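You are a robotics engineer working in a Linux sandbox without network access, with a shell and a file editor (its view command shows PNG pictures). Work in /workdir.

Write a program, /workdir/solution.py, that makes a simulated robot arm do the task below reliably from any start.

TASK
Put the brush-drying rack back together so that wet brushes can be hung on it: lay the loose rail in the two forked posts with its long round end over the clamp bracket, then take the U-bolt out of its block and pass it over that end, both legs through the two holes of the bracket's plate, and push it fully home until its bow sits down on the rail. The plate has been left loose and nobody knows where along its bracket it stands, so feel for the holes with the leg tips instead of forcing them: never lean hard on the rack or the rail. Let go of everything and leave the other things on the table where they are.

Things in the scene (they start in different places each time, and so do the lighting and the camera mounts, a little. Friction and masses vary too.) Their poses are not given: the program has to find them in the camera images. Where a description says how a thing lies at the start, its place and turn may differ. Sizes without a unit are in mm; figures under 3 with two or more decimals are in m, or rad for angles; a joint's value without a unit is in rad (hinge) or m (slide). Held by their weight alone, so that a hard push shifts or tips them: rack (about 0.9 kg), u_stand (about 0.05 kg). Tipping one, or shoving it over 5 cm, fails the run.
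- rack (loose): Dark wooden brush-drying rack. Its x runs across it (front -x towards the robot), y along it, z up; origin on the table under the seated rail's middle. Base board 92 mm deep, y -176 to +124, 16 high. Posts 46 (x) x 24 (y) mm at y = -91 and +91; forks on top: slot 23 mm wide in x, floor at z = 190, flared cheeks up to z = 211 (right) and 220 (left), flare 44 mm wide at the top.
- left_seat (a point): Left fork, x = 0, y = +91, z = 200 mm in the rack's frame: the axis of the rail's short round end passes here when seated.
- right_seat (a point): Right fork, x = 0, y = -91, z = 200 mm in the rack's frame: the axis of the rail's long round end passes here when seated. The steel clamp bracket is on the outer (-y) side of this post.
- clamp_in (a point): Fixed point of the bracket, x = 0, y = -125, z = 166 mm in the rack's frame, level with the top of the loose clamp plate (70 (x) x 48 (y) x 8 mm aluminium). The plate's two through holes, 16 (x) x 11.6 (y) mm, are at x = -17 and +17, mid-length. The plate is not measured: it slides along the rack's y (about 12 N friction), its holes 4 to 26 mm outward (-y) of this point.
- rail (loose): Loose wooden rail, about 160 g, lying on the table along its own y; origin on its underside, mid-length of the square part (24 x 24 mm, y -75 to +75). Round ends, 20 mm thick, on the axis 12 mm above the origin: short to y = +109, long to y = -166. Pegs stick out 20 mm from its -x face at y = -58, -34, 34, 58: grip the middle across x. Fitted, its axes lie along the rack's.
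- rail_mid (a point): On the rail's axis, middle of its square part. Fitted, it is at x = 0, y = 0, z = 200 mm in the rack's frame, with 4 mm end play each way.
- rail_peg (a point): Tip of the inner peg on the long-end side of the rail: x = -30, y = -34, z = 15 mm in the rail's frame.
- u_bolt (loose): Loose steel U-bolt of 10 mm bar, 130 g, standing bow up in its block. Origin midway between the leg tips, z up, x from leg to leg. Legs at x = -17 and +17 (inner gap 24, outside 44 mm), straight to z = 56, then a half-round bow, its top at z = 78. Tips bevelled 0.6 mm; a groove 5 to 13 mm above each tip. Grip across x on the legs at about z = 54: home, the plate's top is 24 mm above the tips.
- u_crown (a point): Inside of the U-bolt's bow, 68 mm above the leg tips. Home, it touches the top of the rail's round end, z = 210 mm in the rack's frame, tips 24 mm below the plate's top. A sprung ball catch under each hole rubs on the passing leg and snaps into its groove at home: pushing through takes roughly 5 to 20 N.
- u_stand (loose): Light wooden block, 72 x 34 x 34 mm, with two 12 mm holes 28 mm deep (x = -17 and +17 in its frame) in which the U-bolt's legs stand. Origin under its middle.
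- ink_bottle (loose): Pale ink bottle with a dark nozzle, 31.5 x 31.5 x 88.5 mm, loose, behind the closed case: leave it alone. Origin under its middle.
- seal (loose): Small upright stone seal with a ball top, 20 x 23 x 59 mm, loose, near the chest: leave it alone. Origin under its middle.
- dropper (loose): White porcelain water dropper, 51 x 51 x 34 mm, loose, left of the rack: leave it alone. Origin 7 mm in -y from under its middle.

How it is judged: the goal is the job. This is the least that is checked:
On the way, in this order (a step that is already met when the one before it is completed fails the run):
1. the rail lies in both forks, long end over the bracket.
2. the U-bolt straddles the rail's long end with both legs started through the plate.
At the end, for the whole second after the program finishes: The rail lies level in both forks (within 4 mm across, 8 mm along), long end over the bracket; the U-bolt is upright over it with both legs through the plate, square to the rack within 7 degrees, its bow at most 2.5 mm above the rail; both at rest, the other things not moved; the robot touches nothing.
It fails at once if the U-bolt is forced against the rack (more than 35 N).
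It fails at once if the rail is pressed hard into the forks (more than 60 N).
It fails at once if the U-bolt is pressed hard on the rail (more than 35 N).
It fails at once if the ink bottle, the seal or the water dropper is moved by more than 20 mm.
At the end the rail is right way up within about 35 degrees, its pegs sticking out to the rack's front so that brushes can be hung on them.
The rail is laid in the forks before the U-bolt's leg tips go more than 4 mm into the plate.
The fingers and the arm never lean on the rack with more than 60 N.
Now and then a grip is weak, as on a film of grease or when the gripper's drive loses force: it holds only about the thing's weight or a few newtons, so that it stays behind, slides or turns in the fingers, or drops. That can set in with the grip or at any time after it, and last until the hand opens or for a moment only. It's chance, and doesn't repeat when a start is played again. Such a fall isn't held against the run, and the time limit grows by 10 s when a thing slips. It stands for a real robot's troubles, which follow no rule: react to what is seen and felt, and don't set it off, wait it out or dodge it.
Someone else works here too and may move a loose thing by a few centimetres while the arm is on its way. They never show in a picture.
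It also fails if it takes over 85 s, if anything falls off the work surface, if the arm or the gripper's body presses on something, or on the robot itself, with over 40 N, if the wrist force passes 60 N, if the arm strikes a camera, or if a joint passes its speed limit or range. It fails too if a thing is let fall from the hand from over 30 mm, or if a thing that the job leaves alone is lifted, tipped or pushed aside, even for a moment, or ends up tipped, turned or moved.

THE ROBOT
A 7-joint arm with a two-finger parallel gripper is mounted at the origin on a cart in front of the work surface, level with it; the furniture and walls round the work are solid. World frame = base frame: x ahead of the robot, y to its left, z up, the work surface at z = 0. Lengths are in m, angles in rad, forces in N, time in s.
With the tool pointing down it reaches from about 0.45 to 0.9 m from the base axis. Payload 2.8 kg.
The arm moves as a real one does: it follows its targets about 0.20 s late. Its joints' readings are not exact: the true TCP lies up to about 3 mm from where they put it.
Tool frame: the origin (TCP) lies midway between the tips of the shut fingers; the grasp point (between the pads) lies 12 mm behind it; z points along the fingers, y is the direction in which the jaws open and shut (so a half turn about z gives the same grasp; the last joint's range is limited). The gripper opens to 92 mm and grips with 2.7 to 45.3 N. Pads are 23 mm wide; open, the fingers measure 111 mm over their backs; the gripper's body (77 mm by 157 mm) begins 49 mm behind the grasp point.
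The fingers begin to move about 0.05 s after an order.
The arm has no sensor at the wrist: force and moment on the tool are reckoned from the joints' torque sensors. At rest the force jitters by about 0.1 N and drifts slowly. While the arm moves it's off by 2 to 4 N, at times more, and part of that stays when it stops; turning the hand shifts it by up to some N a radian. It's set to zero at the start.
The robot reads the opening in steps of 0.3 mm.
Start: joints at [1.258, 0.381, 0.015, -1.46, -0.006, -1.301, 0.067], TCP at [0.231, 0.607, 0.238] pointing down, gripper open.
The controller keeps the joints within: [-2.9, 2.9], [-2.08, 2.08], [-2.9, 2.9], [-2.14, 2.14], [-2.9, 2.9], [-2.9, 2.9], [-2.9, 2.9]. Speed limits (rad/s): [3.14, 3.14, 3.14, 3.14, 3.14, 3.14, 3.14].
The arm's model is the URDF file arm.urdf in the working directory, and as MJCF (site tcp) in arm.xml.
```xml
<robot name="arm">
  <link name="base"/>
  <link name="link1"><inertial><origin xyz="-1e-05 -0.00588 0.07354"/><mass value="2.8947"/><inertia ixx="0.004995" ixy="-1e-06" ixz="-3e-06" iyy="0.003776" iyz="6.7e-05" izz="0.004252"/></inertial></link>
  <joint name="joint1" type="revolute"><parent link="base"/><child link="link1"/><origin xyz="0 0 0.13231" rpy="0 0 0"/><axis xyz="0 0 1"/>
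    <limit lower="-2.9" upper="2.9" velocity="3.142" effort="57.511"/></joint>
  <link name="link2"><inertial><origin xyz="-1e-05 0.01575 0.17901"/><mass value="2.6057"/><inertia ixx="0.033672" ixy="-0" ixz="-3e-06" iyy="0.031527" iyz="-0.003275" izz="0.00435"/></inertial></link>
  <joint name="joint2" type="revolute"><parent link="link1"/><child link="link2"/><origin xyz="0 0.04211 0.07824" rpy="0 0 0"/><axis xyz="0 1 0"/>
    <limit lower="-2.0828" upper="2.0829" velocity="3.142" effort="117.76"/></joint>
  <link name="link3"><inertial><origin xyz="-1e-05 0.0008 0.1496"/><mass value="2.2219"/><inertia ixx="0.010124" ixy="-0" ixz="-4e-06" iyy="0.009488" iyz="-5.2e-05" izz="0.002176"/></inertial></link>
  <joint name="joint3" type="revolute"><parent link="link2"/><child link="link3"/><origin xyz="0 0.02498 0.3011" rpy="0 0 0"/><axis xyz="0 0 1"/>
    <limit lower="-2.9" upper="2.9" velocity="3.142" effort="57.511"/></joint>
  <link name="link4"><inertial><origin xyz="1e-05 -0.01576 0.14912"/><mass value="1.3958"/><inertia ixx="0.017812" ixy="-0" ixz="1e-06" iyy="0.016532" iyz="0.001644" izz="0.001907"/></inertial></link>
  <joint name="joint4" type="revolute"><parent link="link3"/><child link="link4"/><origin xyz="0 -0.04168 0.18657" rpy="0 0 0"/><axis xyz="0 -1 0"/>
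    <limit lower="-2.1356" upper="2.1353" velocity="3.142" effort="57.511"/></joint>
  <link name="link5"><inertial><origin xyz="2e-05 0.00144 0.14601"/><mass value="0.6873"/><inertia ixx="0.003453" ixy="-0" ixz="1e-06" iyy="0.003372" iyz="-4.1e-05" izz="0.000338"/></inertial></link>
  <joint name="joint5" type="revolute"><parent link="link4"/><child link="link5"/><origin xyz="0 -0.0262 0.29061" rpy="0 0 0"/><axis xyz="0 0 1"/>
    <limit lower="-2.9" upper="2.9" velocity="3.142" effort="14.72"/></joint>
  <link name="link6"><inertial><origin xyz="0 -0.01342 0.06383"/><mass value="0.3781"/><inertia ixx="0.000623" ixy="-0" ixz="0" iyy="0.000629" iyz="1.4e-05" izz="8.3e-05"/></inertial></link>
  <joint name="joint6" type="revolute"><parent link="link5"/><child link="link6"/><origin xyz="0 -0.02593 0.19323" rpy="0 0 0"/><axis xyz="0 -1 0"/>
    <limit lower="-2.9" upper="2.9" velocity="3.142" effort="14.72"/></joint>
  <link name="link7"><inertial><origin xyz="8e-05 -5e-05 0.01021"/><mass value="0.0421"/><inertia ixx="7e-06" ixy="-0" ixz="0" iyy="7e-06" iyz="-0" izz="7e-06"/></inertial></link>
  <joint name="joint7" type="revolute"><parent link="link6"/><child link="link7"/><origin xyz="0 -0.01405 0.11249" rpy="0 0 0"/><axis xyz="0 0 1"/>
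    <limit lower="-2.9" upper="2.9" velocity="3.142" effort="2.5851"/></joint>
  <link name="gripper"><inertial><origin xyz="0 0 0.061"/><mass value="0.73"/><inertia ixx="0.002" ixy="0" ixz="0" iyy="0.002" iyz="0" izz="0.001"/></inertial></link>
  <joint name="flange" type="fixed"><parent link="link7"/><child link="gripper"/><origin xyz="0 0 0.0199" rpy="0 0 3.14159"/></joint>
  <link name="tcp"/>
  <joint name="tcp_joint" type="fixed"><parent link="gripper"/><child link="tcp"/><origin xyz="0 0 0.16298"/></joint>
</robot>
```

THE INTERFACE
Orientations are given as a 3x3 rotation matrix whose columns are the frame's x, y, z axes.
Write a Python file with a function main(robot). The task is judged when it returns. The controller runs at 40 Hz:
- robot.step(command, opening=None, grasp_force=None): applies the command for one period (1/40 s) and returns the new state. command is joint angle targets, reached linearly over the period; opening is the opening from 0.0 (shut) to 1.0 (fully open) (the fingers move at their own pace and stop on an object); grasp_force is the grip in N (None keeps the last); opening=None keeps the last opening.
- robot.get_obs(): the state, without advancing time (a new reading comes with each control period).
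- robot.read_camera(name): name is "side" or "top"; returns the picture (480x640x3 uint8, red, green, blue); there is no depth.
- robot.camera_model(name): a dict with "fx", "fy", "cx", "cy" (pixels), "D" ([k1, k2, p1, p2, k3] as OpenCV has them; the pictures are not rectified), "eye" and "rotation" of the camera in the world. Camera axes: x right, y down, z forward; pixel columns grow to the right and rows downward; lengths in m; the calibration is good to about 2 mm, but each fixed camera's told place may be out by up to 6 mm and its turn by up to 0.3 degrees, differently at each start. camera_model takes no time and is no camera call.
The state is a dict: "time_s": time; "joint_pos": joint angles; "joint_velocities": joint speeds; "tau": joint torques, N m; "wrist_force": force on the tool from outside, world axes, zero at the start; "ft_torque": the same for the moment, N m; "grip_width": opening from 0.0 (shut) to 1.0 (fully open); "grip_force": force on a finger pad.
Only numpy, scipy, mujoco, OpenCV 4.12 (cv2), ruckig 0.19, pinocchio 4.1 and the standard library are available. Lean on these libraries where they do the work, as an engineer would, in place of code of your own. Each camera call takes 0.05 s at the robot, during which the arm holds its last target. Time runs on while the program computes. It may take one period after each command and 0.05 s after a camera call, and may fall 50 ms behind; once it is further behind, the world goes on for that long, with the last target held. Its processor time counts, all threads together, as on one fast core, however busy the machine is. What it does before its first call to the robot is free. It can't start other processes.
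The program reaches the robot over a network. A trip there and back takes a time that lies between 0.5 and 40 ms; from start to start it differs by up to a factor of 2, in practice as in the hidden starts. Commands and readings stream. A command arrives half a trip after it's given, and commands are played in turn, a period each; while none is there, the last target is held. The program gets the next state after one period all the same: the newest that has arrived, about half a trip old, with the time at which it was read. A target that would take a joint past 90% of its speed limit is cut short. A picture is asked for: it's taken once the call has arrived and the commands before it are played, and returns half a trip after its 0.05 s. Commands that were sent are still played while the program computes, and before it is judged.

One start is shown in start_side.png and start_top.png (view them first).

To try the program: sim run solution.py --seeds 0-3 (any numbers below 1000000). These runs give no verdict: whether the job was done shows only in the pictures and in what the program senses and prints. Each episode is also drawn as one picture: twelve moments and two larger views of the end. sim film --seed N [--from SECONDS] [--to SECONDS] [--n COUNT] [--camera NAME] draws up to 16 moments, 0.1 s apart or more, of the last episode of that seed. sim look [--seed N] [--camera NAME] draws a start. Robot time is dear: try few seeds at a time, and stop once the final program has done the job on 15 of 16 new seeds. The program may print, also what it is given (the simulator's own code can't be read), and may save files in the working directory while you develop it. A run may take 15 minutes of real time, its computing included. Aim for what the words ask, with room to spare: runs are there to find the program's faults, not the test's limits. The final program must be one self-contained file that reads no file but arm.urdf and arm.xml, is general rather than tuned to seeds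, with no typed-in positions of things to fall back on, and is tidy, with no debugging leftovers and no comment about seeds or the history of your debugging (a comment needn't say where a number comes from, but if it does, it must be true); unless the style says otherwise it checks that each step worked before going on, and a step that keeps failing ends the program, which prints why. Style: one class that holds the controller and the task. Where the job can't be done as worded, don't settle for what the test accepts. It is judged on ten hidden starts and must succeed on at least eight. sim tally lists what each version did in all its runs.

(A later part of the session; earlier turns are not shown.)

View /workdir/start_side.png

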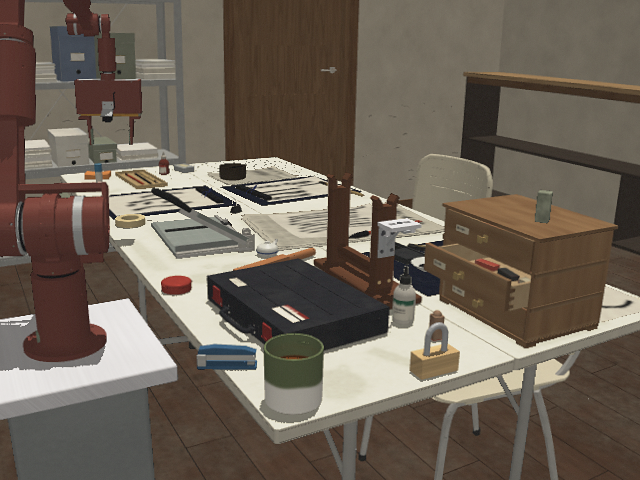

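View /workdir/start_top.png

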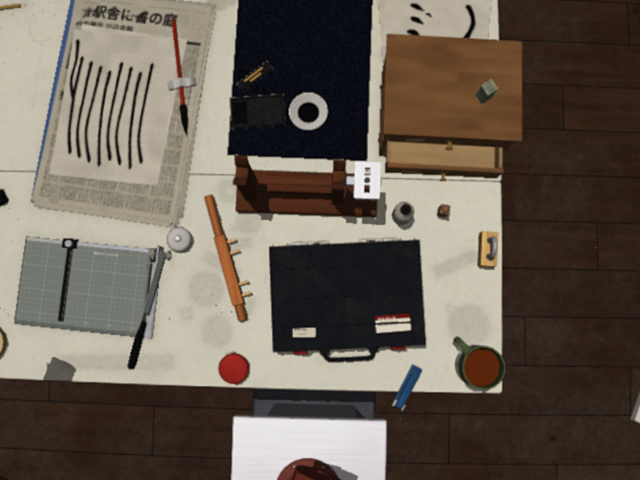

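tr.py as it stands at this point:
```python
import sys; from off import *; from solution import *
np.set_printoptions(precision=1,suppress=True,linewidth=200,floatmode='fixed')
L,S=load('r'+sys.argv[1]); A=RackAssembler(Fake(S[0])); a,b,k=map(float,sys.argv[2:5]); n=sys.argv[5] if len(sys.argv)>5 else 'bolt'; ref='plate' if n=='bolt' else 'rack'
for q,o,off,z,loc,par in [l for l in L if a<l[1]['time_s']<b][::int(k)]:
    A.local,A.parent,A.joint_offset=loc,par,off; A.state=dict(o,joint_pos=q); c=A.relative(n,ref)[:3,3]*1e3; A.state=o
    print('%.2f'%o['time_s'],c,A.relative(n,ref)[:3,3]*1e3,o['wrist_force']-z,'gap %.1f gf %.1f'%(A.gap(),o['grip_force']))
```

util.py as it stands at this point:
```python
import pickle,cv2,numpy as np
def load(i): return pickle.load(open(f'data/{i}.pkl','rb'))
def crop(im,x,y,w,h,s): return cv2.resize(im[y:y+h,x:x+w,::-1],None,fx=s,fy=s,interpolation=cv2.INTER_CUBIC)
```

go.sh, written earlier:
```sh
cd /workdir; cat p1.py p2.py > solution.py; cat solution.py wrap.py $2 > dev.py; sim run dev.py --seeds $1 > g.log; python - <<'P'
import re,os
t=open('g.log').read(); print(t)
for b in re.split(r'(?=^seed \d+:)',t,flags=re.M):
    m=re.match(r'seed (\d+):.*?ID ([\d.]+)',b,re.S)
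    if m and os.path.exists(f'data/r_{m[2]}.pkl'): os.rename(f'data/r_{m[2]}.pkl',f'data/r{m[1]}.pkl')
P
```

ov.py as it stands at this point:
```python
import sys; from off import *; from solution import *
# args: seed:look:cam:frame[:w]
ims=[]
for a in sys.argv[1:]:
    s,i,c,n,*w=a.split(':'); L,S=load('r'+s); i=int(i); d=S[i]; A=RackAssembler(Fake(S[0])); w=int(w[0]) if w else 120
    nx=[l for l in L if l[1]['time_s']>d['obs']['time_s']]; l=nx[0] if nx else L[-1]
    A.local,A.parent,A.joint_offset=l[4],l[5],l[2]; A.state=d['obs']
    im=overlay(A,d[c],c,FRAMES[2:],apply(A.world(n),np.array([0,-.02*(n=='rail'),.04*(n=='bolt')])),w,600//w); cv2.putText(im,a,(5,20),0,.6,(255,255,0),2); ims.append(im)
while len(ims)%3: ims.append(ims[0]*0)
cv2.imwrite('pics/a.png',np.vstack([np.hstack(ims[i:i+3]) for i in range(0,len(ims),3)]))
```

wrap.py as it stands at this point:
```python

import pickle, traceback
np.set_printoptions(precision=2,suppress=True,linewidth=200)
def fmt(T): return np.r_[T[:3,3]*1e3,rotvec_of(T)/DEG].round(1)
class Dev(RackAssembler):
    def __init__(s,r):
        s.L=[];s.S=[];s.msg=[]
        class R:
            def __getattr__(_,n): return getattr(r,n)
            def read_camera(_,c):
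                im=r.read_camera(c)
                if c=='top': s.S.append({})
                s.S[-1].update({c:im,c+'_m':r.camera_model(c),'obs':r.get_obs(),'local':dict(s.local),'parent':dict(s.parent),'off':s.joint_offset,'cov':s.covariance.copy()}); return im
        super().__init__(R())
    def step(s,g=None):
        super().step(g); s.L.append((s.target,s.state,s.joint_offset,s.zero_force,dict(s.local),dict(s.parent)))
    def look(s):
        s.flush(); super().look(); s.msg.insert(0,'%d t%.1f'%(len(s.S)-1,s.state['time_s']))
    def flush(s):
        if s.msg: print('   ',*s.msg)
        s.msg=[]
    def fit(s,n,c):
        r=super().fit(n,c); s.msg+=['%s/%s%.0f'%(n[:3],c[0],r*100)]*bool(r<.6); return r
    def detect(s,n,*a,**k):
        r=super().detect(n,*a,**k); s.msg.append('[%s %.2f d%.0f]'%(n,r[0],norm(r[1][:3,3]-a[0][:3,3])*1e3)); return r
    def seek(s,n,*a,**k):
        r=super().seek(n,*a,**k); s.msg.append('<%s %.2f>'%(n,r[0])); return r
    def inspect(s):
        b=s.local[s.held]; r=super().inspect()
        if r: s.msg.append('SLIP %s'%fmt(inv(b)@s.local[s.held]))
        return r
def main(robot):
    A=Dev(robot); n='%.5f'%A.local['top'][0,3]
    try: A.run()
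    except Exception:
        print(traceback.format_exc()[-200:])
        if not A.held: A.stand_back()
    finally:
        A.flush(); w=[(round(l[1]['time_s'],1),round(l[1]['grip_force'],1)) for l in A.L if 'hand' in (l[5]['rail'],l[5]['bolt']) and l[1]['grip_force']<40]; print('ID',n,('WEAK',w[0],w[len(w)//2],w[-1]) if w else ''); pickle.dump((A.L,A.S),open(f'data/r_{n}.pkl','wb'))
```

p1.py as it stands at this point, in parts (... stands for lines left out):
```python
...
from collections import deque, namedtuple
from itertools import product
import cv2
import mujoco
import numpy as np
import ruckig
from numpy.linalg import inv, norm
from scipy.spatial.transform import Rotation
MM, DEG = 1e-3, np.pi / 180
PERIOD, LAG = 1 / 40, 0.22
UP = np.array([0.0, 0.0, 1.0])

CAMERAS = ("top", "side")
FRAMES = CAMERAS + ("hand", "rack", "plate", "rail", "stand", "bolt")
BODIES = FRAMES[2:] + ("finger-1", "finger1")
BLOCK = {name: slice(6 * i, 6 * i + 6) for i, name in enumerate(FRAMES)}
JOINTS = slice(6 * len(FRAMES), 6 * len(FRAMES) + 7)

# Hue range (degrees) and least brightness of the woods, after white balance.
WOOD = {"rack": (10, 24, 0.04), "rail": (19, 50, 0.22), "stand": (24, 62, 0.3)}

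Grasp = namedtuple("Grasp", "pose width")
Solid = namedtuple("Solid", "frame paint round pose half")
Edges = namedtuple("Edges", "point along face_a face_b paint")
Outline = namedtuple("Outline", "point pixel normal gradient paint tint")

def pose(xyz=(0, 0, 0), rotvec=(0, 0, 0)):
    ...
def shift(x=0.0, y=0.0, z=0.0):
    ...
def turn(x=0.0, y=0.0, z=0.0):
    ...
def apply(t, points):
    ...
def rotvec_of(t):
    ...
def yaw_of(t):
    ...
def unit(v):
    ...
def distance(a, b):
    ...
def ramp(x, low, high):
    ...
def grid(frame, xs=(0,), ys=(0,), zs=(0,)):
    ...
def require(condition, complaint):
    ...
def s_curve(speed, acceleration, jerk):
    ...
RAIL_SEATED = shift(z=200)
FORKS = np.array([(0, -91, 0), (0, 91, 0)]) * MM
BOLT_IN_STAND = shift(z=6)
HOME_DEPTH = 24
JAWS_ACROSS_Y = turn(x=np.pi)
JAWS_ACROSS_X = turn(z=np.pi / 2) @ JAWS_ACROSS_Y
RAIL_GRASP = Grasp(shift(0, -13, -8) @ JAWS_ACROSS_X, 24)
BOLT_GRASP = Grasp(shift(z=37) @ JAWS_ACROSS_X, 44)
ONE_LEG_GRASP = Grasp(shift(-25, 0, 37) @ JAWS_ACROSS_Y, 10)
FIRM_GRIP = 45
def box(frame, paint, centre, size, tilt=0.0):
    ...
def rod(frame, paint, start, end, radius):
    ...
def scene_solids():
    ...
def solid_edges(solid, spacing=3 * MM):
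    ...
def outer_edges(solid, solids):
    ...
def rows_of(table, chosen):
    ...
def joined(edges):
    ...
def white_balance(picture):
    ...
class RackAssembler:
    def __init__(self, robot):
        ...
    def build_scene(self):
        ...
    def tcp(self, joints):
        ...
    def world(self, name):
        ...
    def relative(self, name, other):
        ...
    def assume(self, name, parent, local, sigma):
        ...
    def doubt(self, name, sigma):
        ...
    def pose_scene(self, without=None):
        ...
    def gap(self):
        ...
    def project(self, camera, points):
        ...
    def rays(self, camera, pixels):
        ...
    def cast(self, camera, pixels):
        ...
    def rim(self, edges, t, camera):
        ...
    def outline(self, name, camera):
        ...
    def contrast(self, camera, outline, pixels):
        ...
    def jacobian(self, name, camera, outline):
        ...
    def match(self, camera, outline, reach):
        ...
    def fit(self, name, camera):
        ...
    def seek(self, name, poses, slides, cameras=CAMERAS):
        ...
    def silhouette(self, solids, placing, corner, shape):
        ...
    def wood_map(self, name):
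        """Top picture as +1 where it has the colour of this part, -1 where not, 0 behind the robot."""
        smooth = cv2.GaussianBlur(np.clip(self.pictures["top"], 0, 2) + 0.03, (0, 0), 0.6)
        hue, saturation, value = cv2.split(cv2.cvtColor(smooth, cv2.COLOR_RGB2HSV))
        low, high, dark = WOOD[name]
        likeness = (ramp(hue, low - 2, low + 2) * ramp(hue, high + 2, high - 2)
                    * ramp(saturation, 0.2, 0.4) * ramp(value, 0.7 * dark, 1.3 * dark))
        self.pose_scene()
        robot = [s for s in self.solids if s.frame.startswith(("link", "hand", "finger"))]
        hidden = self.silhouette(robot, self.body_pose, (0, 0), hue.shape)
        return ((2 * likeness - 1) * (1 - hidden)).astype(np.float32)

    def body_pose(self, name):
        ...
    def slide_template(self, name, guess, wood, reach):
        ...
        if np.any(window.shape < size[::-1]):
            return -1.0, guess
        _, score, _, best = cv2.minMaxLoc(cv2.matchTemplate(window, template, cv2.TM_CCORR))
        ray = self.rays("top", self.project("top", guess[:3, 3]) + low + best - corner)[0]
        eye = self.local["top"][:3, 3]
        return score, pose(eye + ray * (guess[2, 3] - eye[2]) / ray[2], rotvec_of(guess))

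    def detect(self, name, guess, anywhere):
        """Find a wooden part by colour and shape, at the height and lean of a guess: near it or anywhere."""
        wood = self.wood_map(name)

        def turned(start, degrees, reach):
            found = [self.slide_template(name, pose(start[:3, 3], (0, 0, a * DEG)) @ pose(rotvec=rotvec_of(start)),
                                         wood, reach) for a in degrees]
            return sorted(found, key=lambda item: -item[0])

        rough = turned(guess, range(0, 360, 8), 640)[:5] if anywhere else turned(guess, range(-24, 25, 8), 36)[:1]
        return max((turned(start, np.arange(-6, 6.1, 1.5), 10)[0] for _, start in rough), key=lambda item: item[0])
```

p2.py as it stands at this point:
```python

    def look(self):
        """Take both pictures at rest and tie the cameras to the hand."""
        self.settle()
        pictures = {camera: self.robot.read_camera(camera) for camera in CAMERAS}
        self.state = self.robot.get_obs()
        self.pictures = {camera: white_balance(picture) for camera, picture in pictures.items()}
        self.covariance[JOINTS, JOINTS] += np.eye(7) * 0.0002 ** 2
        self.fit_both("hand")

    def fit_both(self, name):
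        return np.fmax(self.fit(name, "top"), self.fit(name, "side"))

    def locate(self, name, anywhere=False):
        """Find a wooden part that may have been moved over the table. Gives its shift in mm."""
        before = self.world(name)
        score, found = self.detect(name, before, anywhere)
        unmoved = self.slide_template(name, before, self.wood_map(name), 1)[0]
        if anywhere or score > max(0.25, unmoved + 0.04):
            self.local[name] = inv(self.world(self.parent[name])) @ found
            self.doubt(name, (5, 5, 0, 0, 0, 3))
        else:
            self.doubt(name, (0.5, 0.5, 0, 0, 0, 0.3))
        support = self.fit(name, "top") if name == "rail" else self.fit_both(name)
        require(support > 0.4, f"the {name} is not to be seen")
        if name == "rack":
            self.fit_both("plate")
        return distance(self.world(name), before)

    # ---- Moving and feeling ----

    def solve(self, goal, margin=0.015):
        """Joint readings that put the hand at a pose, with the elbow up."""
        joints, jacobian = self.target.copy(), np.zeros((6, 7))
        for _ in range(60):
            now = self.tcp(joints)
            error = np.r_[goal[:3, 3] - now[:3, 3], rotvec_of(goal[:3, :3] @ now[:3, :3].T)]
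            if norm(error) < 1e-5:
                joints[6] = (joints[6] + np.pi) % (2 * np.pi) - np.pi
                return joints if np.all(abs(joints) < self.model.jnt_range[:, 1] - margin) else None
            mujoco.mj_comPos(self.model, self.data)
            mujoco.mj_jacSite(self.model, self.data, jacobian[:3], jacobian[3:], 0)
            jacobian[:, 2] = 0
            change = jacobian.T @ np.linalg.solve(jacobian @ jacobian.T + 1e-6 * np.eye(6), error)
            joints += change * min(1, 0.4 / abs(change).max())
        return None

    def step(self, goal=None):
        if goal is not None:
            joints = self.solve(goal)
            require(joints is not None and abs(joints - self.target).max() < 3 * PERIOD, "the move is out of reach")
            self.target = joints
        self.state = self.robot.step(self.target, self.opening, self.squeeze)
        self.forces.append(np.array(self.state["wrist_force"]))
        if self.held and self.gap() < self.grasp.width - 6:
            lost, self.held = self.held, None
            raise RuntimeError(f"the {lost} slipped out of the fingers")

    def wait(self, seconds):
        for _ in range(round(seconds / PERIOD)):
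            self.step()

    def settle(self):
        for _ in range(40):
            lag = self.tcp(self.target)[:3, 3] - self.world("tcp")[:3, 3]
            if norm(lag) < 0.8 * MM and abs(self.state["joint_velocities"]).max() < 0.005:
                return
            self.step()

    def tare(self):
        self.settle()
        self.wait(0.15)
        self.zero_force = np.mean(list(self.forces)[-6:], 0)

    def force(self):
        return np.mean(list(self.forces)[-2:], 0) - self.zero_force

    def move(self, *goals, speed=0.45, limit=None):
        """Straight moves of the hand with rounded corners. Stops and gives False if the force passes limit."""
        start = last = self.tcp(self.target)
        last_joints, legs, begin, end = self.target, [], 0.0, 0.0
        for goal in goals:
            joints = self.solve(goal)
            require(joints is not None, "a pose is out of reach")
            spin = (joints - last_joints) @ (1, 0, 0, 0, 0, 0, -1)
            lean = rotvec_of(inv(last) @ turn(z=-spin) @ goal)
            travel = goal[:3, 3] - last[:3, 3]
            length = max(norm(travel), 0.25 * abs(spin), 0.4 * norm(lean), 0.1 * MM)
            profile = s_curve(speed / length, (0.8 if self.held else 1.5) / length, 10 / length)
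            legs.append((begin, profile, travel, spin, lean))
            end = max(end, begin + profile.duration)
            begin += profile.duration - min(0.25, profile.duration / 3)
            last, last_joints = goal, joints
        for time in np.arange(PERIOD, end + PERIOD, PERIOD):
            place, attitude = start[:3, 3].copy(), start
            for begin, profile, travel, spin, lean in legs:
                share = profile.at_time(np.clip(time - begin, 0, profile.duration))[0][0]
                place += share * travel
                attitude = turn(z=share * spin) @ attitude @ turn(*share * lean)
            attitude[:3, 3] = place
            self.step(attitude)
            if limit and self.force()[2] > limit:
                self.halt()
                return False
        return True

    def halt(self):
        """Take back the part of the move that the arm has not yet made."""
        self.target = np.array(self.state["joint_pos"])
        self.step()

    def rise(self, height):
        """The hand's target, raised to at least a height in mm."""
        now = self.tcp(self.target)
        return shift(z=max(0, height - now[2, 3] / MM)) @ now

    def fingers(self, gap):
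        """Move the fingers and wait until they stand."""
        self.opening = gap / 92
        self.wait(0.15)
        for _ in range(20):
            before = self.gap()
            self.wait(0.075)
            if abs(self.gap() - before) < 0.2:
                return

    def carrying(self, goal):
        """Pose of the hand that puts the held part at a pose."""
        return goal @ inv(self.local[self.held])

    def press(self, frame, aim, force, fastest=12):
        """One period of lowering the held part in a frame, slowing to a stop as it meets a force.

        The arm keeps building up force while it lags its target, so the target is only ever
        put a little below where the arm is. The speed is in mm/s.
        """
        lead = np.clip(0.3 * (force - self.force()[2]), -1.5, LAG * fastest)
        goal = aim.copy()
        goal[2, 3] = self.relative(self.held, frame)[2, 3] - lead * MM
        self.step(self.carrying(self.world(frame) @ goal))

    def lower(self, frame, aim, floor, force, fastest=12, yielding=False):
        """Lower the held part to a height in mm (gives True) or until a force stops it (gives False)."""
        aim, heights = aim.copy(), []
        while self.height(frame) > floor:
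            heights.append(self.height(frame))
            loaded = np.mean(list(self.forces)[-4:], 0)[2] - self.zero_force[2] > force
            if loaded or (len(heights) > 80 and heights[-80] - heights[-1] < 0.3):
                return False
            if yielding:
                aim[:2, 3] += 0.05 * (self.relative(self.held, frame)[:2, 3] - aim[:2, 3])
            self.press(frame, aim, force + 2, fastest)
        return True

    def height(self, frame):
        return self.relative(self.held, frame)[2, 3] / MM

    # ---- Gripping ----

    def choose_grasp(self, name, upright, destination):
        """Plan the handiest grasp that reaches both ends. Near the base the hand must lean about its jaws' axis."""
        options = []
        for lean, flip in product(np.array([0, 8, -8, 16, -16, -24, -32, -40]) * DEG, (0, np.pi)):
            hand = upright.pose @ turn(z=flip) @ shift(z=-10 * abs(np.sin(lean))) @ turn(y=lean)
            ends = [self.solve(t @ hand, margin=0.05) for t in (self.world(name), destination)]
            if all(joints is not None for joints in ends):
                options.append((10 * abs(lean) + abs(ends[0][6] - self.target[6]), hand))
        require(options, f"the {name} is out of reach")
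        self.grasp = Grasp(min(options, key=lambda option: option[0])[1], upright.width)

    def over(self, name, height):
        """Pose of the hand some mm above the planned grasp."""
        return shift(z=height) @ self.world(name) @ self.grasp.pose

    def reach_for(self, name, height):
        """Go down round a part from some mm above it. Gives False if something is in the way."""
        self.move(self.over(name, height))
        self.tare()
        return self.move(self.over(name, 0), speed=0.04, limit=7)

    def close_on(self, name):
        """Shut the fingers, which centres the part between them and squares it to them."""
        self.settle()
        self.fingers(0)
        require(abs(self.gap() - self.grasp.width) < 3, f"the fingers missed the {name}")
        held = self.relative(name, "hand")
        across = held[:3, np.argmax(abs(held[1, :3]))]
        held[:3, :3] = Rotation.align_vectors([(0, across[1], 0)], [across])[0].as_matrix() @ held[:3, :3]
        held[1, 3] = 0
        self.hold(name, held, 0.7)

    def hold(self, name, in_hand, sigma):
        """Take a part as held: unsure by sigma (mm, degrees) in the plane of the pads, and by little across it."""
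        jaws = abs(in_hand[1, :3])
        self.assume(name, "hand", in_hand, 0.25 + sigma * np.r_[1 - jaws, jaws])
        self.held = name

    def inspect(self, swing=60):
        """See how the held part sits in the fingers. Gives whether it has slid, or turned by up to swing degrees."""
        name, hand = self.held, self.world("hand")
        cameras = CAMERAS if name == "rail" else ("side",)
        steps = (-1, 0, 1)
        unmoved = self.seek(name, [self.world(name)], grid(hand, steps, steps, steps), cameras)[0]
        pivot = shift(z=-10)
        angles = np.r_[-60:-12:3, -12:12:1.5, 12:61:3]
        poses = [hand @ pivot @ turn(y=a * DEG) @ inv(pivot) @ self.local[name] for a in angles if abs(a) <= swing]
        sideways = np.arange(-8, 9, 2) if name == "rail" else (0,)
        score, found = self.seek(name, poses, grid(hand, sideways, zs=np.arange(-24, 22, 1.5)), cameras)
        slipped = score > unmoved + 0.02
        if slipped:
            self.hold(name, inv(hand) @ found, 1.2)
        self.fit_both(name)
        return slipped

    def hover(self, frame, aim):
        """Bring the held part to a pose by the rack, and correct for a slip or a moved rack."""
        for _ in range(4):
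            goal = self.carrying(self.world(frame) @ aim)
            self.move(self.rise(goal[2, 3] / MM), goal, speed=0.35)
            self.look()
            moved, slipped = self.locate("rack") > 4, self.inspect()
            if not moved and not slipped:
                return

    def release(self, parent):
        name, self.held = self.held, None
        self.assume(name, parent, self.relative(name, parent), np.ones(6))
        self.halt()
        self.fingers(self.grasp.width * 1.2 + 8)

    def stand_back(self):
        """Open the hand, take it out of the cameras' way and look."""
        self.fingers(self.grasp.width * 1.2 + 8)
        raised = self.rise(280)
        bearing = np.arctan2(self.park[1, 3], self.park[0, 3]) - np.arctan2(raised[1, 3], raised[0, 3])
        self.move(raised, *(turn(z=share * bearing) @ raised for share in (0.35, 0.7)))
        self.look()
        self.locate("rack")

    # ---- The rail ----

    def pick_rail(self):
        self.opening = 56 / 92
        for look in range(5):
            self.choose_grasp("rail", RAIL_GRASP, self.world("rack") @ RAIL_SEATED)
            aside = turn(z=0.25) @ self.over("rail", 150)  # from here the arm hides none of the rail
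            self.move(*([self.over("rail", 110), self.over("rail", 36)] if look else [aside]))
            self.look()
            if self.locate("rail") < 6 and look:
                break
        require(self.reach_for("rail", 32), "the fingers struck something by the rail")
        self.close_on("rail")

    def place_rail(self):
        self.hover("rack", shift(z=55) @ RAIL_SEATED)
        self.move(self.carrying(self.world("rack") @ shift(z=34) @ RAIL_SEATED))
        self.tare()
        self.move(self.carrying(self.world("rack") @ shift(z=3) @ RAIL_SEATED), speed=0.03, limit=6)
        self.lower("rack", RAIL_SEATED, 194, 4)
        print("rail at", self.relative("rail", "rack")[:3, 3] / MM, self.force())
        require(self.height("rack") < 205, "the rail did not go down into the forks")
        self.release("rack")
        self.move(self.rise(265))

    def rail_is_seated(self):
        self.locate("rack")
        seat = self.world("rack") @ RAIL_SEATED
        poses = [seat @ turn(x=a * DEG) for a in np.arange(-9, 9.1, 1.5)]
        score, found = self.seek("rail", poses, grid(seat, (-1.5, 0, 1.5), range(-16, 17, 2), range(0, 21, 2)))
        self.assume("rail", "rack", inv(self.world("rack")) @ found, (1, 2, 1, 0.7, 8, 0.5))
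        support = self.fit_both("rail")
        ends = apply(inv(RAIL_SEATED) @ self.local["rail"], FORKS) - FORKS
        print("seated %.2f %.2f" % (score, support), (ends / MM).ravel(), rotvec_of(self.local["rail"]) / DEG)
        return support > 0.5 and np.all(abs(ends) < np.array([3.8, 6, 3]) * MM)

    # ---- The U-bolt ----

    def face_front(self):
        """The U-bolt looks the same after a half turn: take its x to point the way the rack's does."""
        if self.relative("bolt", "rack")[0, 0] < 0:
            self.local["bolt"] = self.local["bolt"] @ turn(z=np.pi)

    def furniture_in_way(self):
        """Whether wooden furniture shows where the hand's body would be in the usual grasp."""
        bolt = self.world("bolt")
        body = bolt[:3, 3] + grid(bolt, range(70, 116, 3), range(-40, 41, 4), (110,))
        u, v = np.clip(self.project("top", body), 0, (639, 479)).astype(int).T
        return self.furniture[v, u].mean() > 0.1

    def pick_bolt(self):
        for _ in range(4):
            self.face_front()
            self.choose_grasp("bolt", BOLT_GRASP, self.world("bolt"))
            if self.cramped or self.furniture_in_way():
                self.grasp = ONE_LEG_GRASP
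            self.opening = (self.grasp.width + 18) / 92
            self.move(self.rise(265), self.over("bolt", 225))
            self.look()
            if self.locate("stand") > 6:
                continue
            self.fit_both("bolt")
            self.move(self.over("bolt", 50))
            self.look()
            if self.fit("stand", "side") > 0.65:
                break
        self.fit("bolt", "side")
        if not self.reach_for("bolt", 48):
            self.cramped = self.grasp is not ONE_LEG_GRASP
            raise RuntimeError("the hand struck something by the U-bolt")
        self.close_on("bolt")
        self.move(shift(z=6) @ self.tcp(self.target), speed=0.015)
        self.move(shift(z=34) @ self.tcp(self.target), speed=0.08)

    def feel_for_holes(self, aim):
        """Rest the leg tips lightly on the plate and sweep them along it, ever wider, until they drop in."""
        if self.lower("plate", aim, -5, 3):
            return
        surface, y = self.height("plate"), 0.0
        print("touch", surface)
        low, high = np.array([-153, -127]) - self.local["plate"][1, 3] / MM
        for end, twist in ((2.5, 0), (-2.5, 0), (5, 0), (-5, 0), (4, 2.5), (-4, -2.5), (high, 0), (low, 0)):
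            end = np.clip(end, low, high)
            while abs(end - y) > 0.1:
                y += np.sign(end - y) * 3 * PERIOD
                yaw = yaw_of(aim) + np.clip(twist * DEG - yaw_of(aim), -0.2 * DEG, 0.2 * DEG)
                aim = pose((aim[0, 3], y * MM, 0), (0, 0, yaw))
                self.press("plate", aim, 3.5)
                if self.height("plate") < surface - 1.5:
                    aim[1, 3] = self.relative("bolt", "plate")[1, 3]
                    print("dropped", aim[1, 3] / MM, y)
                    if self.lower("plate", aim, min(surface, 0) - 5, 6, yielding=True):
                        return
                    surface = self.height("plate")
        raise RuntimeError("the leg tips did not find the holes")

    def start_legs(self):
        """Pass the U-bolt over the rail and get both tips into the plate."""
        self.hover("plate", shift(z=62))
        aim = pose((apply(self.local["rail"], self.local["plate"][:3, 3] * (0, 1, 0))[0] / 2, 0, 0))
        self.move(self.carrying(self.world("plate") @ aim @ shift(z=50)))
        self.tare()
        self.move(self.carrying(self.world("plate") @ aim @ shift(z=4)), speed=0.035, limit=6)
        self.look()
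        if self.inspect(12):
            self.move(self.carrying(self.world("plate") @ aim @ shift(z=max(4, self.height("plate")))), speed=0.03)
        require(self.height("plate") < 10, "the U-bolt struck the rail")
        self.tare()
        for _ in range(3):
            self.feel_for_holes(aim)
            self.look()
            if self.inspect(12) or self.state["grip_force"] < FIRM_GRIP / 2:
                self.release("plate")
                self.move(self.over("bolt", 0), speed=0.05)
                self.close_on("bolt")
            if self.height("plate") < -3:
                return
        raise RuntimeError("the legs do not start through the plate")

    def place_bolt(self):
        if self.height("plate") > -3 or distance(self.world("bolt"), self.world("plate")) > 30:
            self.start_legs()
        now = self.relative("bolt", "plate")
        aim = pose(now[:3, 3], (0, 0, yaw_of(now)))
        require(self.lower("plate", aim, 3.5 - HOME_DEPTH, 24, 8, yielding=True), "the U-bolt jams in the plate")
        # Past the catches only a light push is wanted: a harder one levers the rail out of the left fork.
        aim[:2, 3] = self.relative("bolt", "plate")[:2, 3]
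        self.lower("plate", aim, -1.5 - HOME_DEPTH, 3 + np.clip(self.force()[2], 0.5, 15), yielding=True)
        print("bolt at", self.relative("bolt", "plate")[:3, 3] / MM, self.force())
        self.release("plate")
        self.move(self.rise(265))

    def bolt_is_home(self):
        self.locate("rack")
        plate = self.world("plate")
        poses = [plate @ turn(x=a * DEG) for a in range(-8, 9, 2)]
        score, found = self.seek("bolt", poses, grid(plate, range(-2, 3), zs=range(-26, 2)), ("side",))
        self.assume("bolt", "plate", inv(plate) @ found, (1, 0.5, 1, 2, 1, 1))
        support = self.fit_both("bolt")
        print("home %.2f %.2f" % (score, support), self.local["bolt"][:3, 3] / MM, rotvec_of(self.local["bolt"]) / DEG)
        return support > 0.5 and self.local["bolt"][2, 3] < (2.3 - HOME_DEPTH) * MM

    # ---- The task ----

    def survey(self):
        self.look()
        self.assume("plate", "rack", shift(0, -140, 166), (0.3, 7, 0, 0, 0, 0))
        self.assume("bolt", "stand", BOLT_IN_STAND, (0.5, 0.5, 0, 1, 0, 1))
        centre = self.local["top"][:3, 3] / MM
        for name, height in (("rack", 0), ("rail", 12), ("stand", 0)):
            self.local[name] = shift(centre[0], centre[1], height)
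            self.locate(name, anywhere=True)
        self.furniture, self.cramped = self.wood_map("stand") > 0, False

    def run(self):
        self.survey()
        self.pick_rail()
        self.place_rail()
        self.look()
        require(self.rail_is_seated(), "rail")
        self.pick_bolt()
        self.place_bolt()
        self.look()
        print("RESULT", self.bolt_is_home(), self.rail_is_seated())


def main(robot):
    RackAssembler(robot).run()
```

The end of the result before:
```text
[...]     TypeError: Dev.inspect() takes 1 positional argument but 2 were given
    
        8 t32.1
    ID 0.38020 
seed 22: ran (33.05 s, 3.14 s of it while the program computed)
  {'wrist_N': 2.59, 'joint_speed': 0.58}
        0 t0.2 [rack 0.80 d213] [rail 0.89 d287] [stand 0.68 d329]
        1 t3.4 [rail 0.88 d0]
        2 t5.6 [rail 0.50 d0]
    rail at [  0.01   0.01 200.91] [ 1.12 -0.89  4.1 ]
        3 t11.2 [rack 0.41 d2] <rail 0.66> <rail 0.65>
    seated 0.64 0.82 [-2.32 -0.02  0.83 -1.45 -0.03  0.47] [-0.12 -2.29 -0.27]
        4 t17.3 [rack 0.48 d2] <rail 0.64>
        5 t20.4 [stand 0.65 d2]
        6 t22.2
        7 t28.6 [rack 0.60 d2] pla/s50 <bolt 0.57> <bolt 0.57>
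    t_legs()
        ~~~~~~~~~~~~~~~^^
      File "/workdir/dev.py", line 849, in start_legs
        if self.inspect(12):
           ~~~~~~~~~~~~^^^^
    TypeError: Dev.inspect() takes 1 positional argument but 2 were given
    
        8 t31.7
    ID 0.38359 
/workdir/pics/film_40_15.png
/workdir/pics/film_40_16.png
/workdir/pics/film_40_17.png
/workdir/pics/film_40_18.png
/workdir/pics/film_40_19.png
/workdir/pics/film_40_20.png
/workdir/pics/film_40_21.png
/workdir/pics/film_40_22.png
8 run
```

```bash
cd /workdir; sed -i 's/def inspect(s):/def inspect(s,*a):/; s/super().inspect()/super().inspect(*a)/' wrap.py; python tr.py 18 7.3 9 3 rail; python - <<'E'
from util import *
g=lambda s,i,c:load(f'r{s}')[1][i][c][...,::-1]
cv2.imwrite('pics/a.png',np.vstack([np.hstack([g(18,3,'top'),g(20,0,'top'),g(17,0,'top')]),np.hstack([g(18,3,'side'),g(20,0,'side'),g(19,3,'top')])]))
E
```

View /workdir/pics/a.png

```text
7.31 [-227.8   95.0   12.0] [-227.8   95.0   12.0] [0.2 0.2 0.7] gap 56.0 gf 0.0
7.38 [-227.8   95.0   12.0] [-227.8   95.0   12.0] [-0.1 -0.2  0.8] gap 56.0 gf 0.0
7.46 [-227.8   95.0   12.0] [-227.8   95.0   12.0] [0.0 0.1 0.6] gap 56.0 gf 0.0
7.53 [-227.8   95.0   12.0] [-227.8   95.0   12.0] [ 0.2 -0.0  0.2] gap 56.0 gf 0.0
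7.61 [-227.8   95.0   12.0] [-227.8   95.0   12.0] [ 0.3 -0.0  0.1] gap 56.0 gf 0.0
7.68 [-227.8   95.0   12.0] [-227.8   95.0   12.0] [0.2 0.0 0.3] gap 48.7 gf 0.0
7.76 [-227.8   95.0   12.0] [-227.8   95.0   12.0] [ 0.3 -0.1  0.4] gap 32.2 gf 0.0
7.83 [-227.8   95.0   12.0] [-227.8   95.0   12.0] [0.2 0.2 0.7] gap 23.9 gf 45.0
7.91 [-227.8   95.0   12.0] [-227.8   95.0   12.0] [0.2 0.3 0.7] gap 23.9 gf 45.0
7.98 [-227.7   94.9   12.6] [-227.8   95.0   12.0] [0.3 0.2 0.1] gap 23.9 gf 45.0
8.06 [-227.7   94.9   17.0] [-227.8   95.0   12.0] [0.3 0.4 0.6] gap 24.2 gf 12.8
8.13 [-227.7   94.9   25.8] [-227.8   95.0   12.0] [ 0.7  0.9 -0.2] gap 24.2 gf 12.0
8.21 [-227.7   94.9   39.2] [-228.9   94.0   13.1] [ 0.8  1.3 -1.8] gap 24.2 gf 12.0
8.28 [-227.7   94.9   57.0] [-229.8   92.8   17.9] [ 1.2  0.6 -2.4] gap 23.9 gf 12.0
8.36 [-227.7   94.9   79.4] [-229.6   92.4   27.5] [ 0.8 -0.3 -2.3] gap 23.9 gf 12.0
8.46 [-227.7   94.9   96.4] [-228.6   93.4   47.1] [ 0.7  0.9 -0.7] gap 4.5 gf 0.0
8.53 [-227.7   94.9   96.4] [-228.1   93.7   65.3] [0.9 0.3 0.6] gap 4.8 gf 0.0
8.61 [-227.7   94.9   96.4] [-227.7   94.8   79.5] [1.6 0.1 0.7] gap 19.7 gf 0.0
8.68 [-227.7   94.9   96.4] [-228.6   95.8   87.4] [ 0.5  1.3 -0.1] gap 32.8 gf 0.0
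8.76 [-227.7   94.9   96.4] [-228.7   95.4   91.6] [ 1.4 -0.5  0.6] gap 36.0 gf 0.0
8.83 [-227.7   94.9   96.4] [-228.6   95.1   93.6] [ 1.9 -0.2 -0.5] gap 36.6 gf 0.0
8.91 [-227.7   94.9   96.4] [-228.6   95.1   94.7] [ 1.3 -0.5 -0.4] gap 36.6 gf 0.0
8.98 [-227.7   94.9   96.6] [-228.5   95.2   95.3] [ 1.4 -0.7 -0.8] gap 36.9 gf 0.0
```

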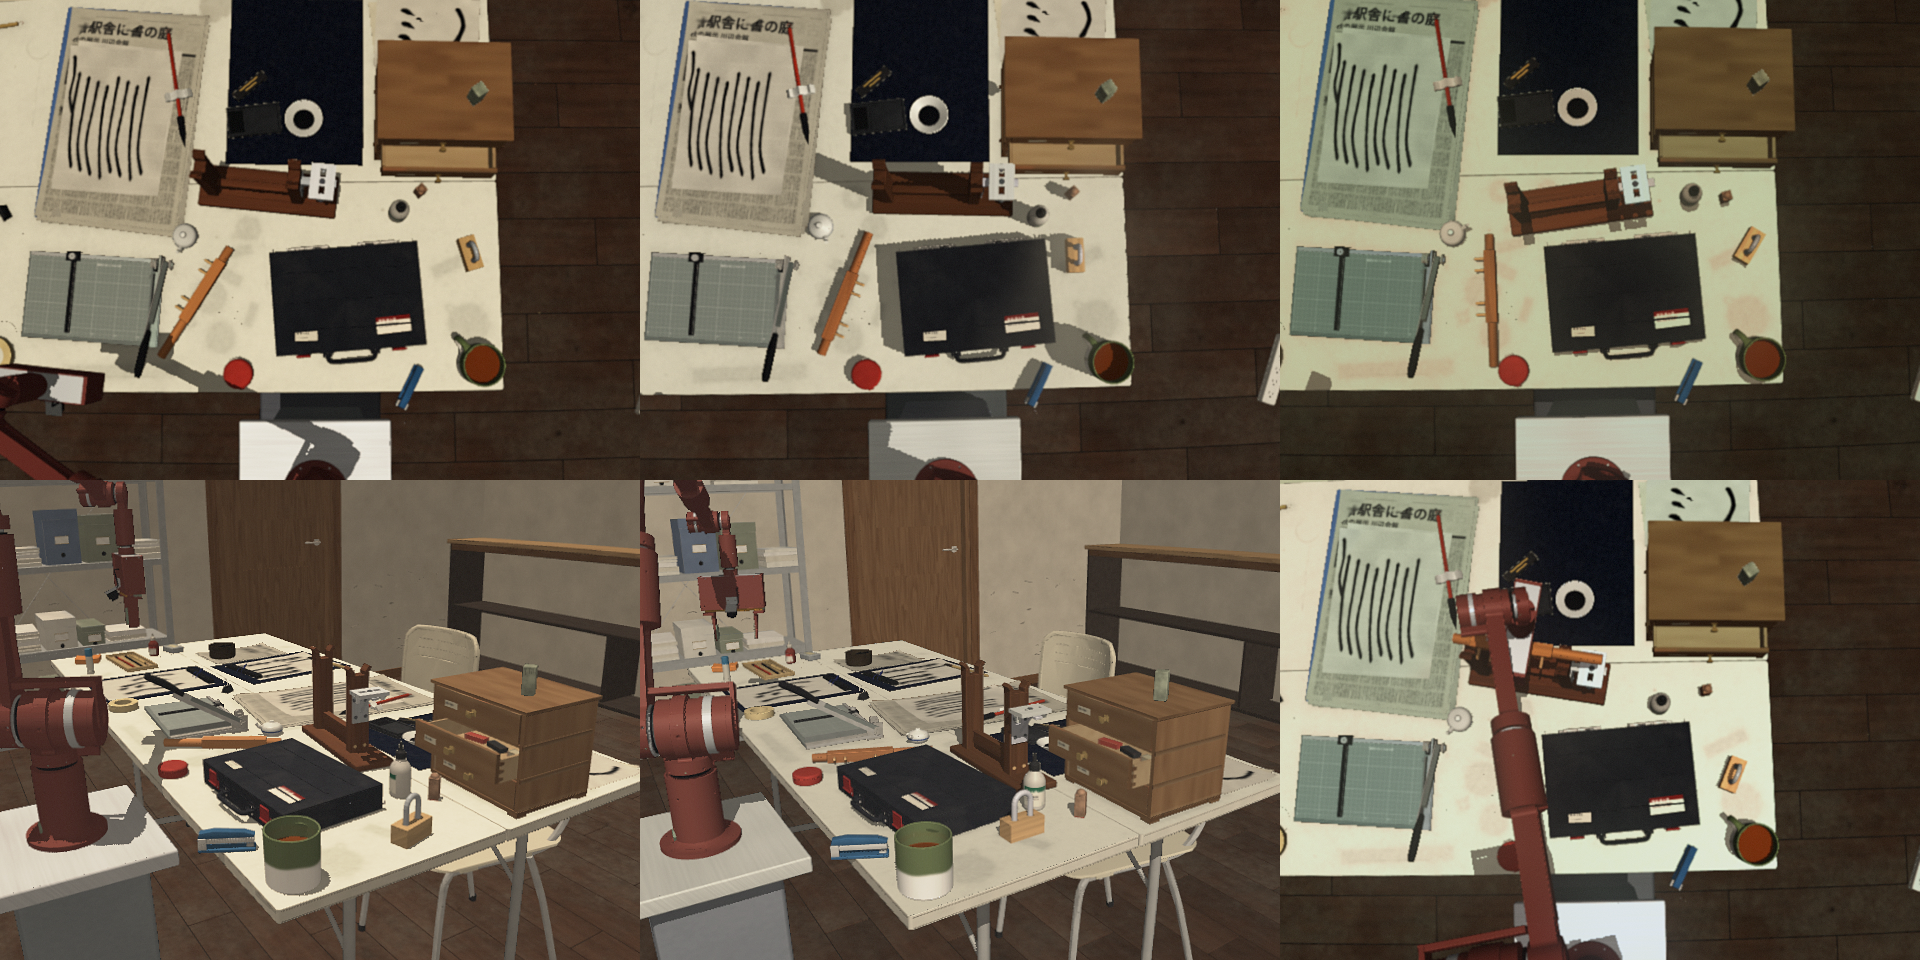

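```bash
cd /workdir; python - <<'E'
s=open('p1.py').read()
s=s.replace('''# Hue range (degrees) and least brightness of the woods, after white balance.
WOOD = {"rack": (10, 24, 0.04), "rail": (19, 50, 0.22), "stand": (24, 62, 0.3)}''','''# Hue range (degrees), least saturation and least brightness of the woods, after white balance.
WOOD = {"rack": (9, 25, 0.3, 0.04), "rail": (17, 50, 0.3, 0.22), "stand": (21, 64, 0.22, 0.3)}''')
s=s.replace("low, high, dark = WOOD","low, high, pale, dark = WOOD").replace("ramp(saturation, 0.2, 0.4)","ramp(saturation, 0.7 * pale, 1.3 * pale)")
s=s.replace('''    def detect(self, name, guess, anywhere):''','''    def detect(self, name, guess, wood, anywhere=False):''').replace('''        wood = self.wood_map(name)

        def turned''','''
        def turned''')
s+='''
    def discover(self, name, height):
        """Search the whole top picture for a wooden part; edges decide among patches of its colour and shape."""
        wood, options = self.wood_map(name), []
        guess = shift(*self.local["top"][:2, 3] / MM, height)
        for _ in range(3):
            score, found = self.detect(name, guess, wood, anywhere=True)
            if score > 0.62 and not options:
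                return found
            slides = grid(found, range(-9, 10, 3), range(-9, 10, 3), range(-6, 7, 3))
            options.append((score + sum(self.seek(name, [found], slides, [camera])[0] for camera in CAMERAS), found))
            cv2.circle(wood, self.project("top", found[:3, 3]).astype(int), 25, -1, cv2.FILLED)
        return max(options, key=lambda option: option[0])[1]
'''
open('p1.py','w').write(s)
s=open('p2.py').read()
s=s.replace("def locate(self, name, anywhere=False):","def locate(self, name):")
s=s.replace('''        before = self.world(name)
        score, found = self.detect(name, before, anywhere)
        unmoved = self.slide_template(name, before, self.wood_map(name), 1)[0]
        if anywhere or score''','''        before, wood = self.world(name), self.wood_map(name)
        score, found = self.detect(name, before, wood)
        unmoved = self.slide_template(name, before, wood, 1)[0]
        if score''')
s=s.replace('''        centre = self.local["top"][:3, 3] / MM
''','').replace('''            self.local[name] = shift(centre[0], centre[1], height)
            self.locate(name, anywhere=True)''','''            self.assume(name, None, self.discover(name, height), (6, 6, 0, 0, 0, 3))
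            self.locate(name)''')
open('p2.py','w').write(s)
E
cat > inj1.py <<'E'

class Dev(Dev):
    drop=None
    def step(s,g=None):
        if s.drop is not None and s.held:
            t=s.state['time_s']-s.drop
            if t>0: s.opening=(s.grasp.width+1)/92 if t<.2 else 0; s.squeeze=3 if t<.2 else 45
        super().step(g)
    def close_on(s,n):
        super().close_on(n); d=s.rng.uniform(*{'rail':(.6,2.4),'bolt':(1.2,3.)}[n]); print('drop',n,d); s.drop=s.state['time_s']+d
    def run(s):
        s.rng=np.random.default_rng(int(s.local['top'][0,3]*1e7)); s.survey()
        for f in ((s.pick_rail,s.place_rail),(s.pick_bolt,s.place_bolt)):
            try: f[0](); f[1]()
            except RuntimeError as e: print(e); s.stand_back()
E
bash go.sh 20-27 inj1.py | grep -v '^  *[0-9]* t'; python - <<'E'
from util import *
S=[load(f'r{s}')[1][-1] for s in range(20,28)]
cv2.imwrite('pics/a.png',np.vstack([np.hstack([d[c][y:y+330,x:x+480,::-1] for d in S[i*4:i*4+4]]) for i in range(2) for c,x,y in (('top',80,90),('side',100,130))]))
E
```

View /workdir/pics/a.png

```text
seed 20: ran (28.53 s, 1.31 s of it while the program computed)
  {'wrist_N': 2.58, 'joint_speed': 0.34}; upsets: ['rail was moved 26 mm at 2.0 s']
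    drop rail 1.848583169484348
    drop bolt 1.3647231791187155
    ID 0.38764 ('WEAK', (9.7, 2.9), (17.7, 0.0), (26.9, 0.0))
seed 21: ran (27.02 s, 1.31 s of it while the program computed)
  {'wrist_N': 2.9, 'joint_speed': 0.37}
    drop rail 1.0781495205670744
    drop bolt 1.3796432977095492
    ID 0.38020 ('WEAK', (9.1, 3.0), (16.6, 0.0), (25.4, 0.0))
seed 22: ran (29.03 s, 1.42 s of it while the program computed)
  {'wrist_N': 2.58, 'joint_speed': 0.59}
    drop rail 1.4321544961201669
    drop bolt 2.3256584465739625
    ID 0.38359 ('WEAK', (9.8, 3.6), (17.6, 0.0), (27.4, 0.0))
seed 23: ran (28.39 s, 1.2 s of it while the program computed)
  {'wrist_N': 2.62, 'joint_speed': 0.51}; upsets: ['rail was moved 27 mm at 2.0 s']
    drop rail 1.9568187774427406
    drop bolt 1.6566915304733092
    ID 0.36451 ('WEAK', (9.9, 3.0), (17.6, 0.0), (26.8, 0.0))
seed 24: ran (28.57 s, 1.32 s of it while the program computed)
  {'wrist_N': 2.23, 'joint_speed': 0.48}; upsets: ['rail was moved 35 mm at 2.1 s']
    drop rail 1.6734054150280695
    drop bolt 1.9823440024248236
    ID 0.37972 ('WEAK', (9.7, 2.9), (17.4, 0.0), (26.9, 0.0))
seed 25: ran (29.47 s, 1.25 s of it while the program computed)
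  {'wrist_N': 2.41, 'joint_speed': 0.34}
    drop rail 2.050014890991955
    drop bolt 2.230584703596067
    ID 0.36303 ('WEAK', (10.3, 2.9), (18.1, 0.0), (27.9, 0.0))
seed 26: ran (28.47 s, 1.49 s of it while the program computed)
  {'wrist_N': 2.09, 'joint_speed': 0.49}
    drop rail 1.6287074750235746
    drop bolt 2.517061556333399
    ID 0.36013 ('WEAK', (9.7, 3.0), (17.1, 0.0), (26.9, 0.0))
seed 27: ran (29.03 s, 1.42 s of it while the program computed)
  {'wrist_N': 2.52, 'joint_speed': 0.52}; upsets: ['rail was moved 32 mm at 2.2 s']
    drop rail 2.3460432946748933
    drop bolt 1.431580869500229
    ID 0.36959 ('WEAK', (10.5, 2.8), (18.3, 0.0), (27.4, 0.0))
/workdir/pics/film_48_20.png
/workdir/pics/film_48_21.png
/workdir/pics/film_48_22.png
/workdir/pics/film_48_23.png
/workdir/pics/film_48_24.png
/workdir/pics/film_48_25.png
/workdir/pics/film_48_26.png
/workdir/pics/film_48_27.png
8 run
```

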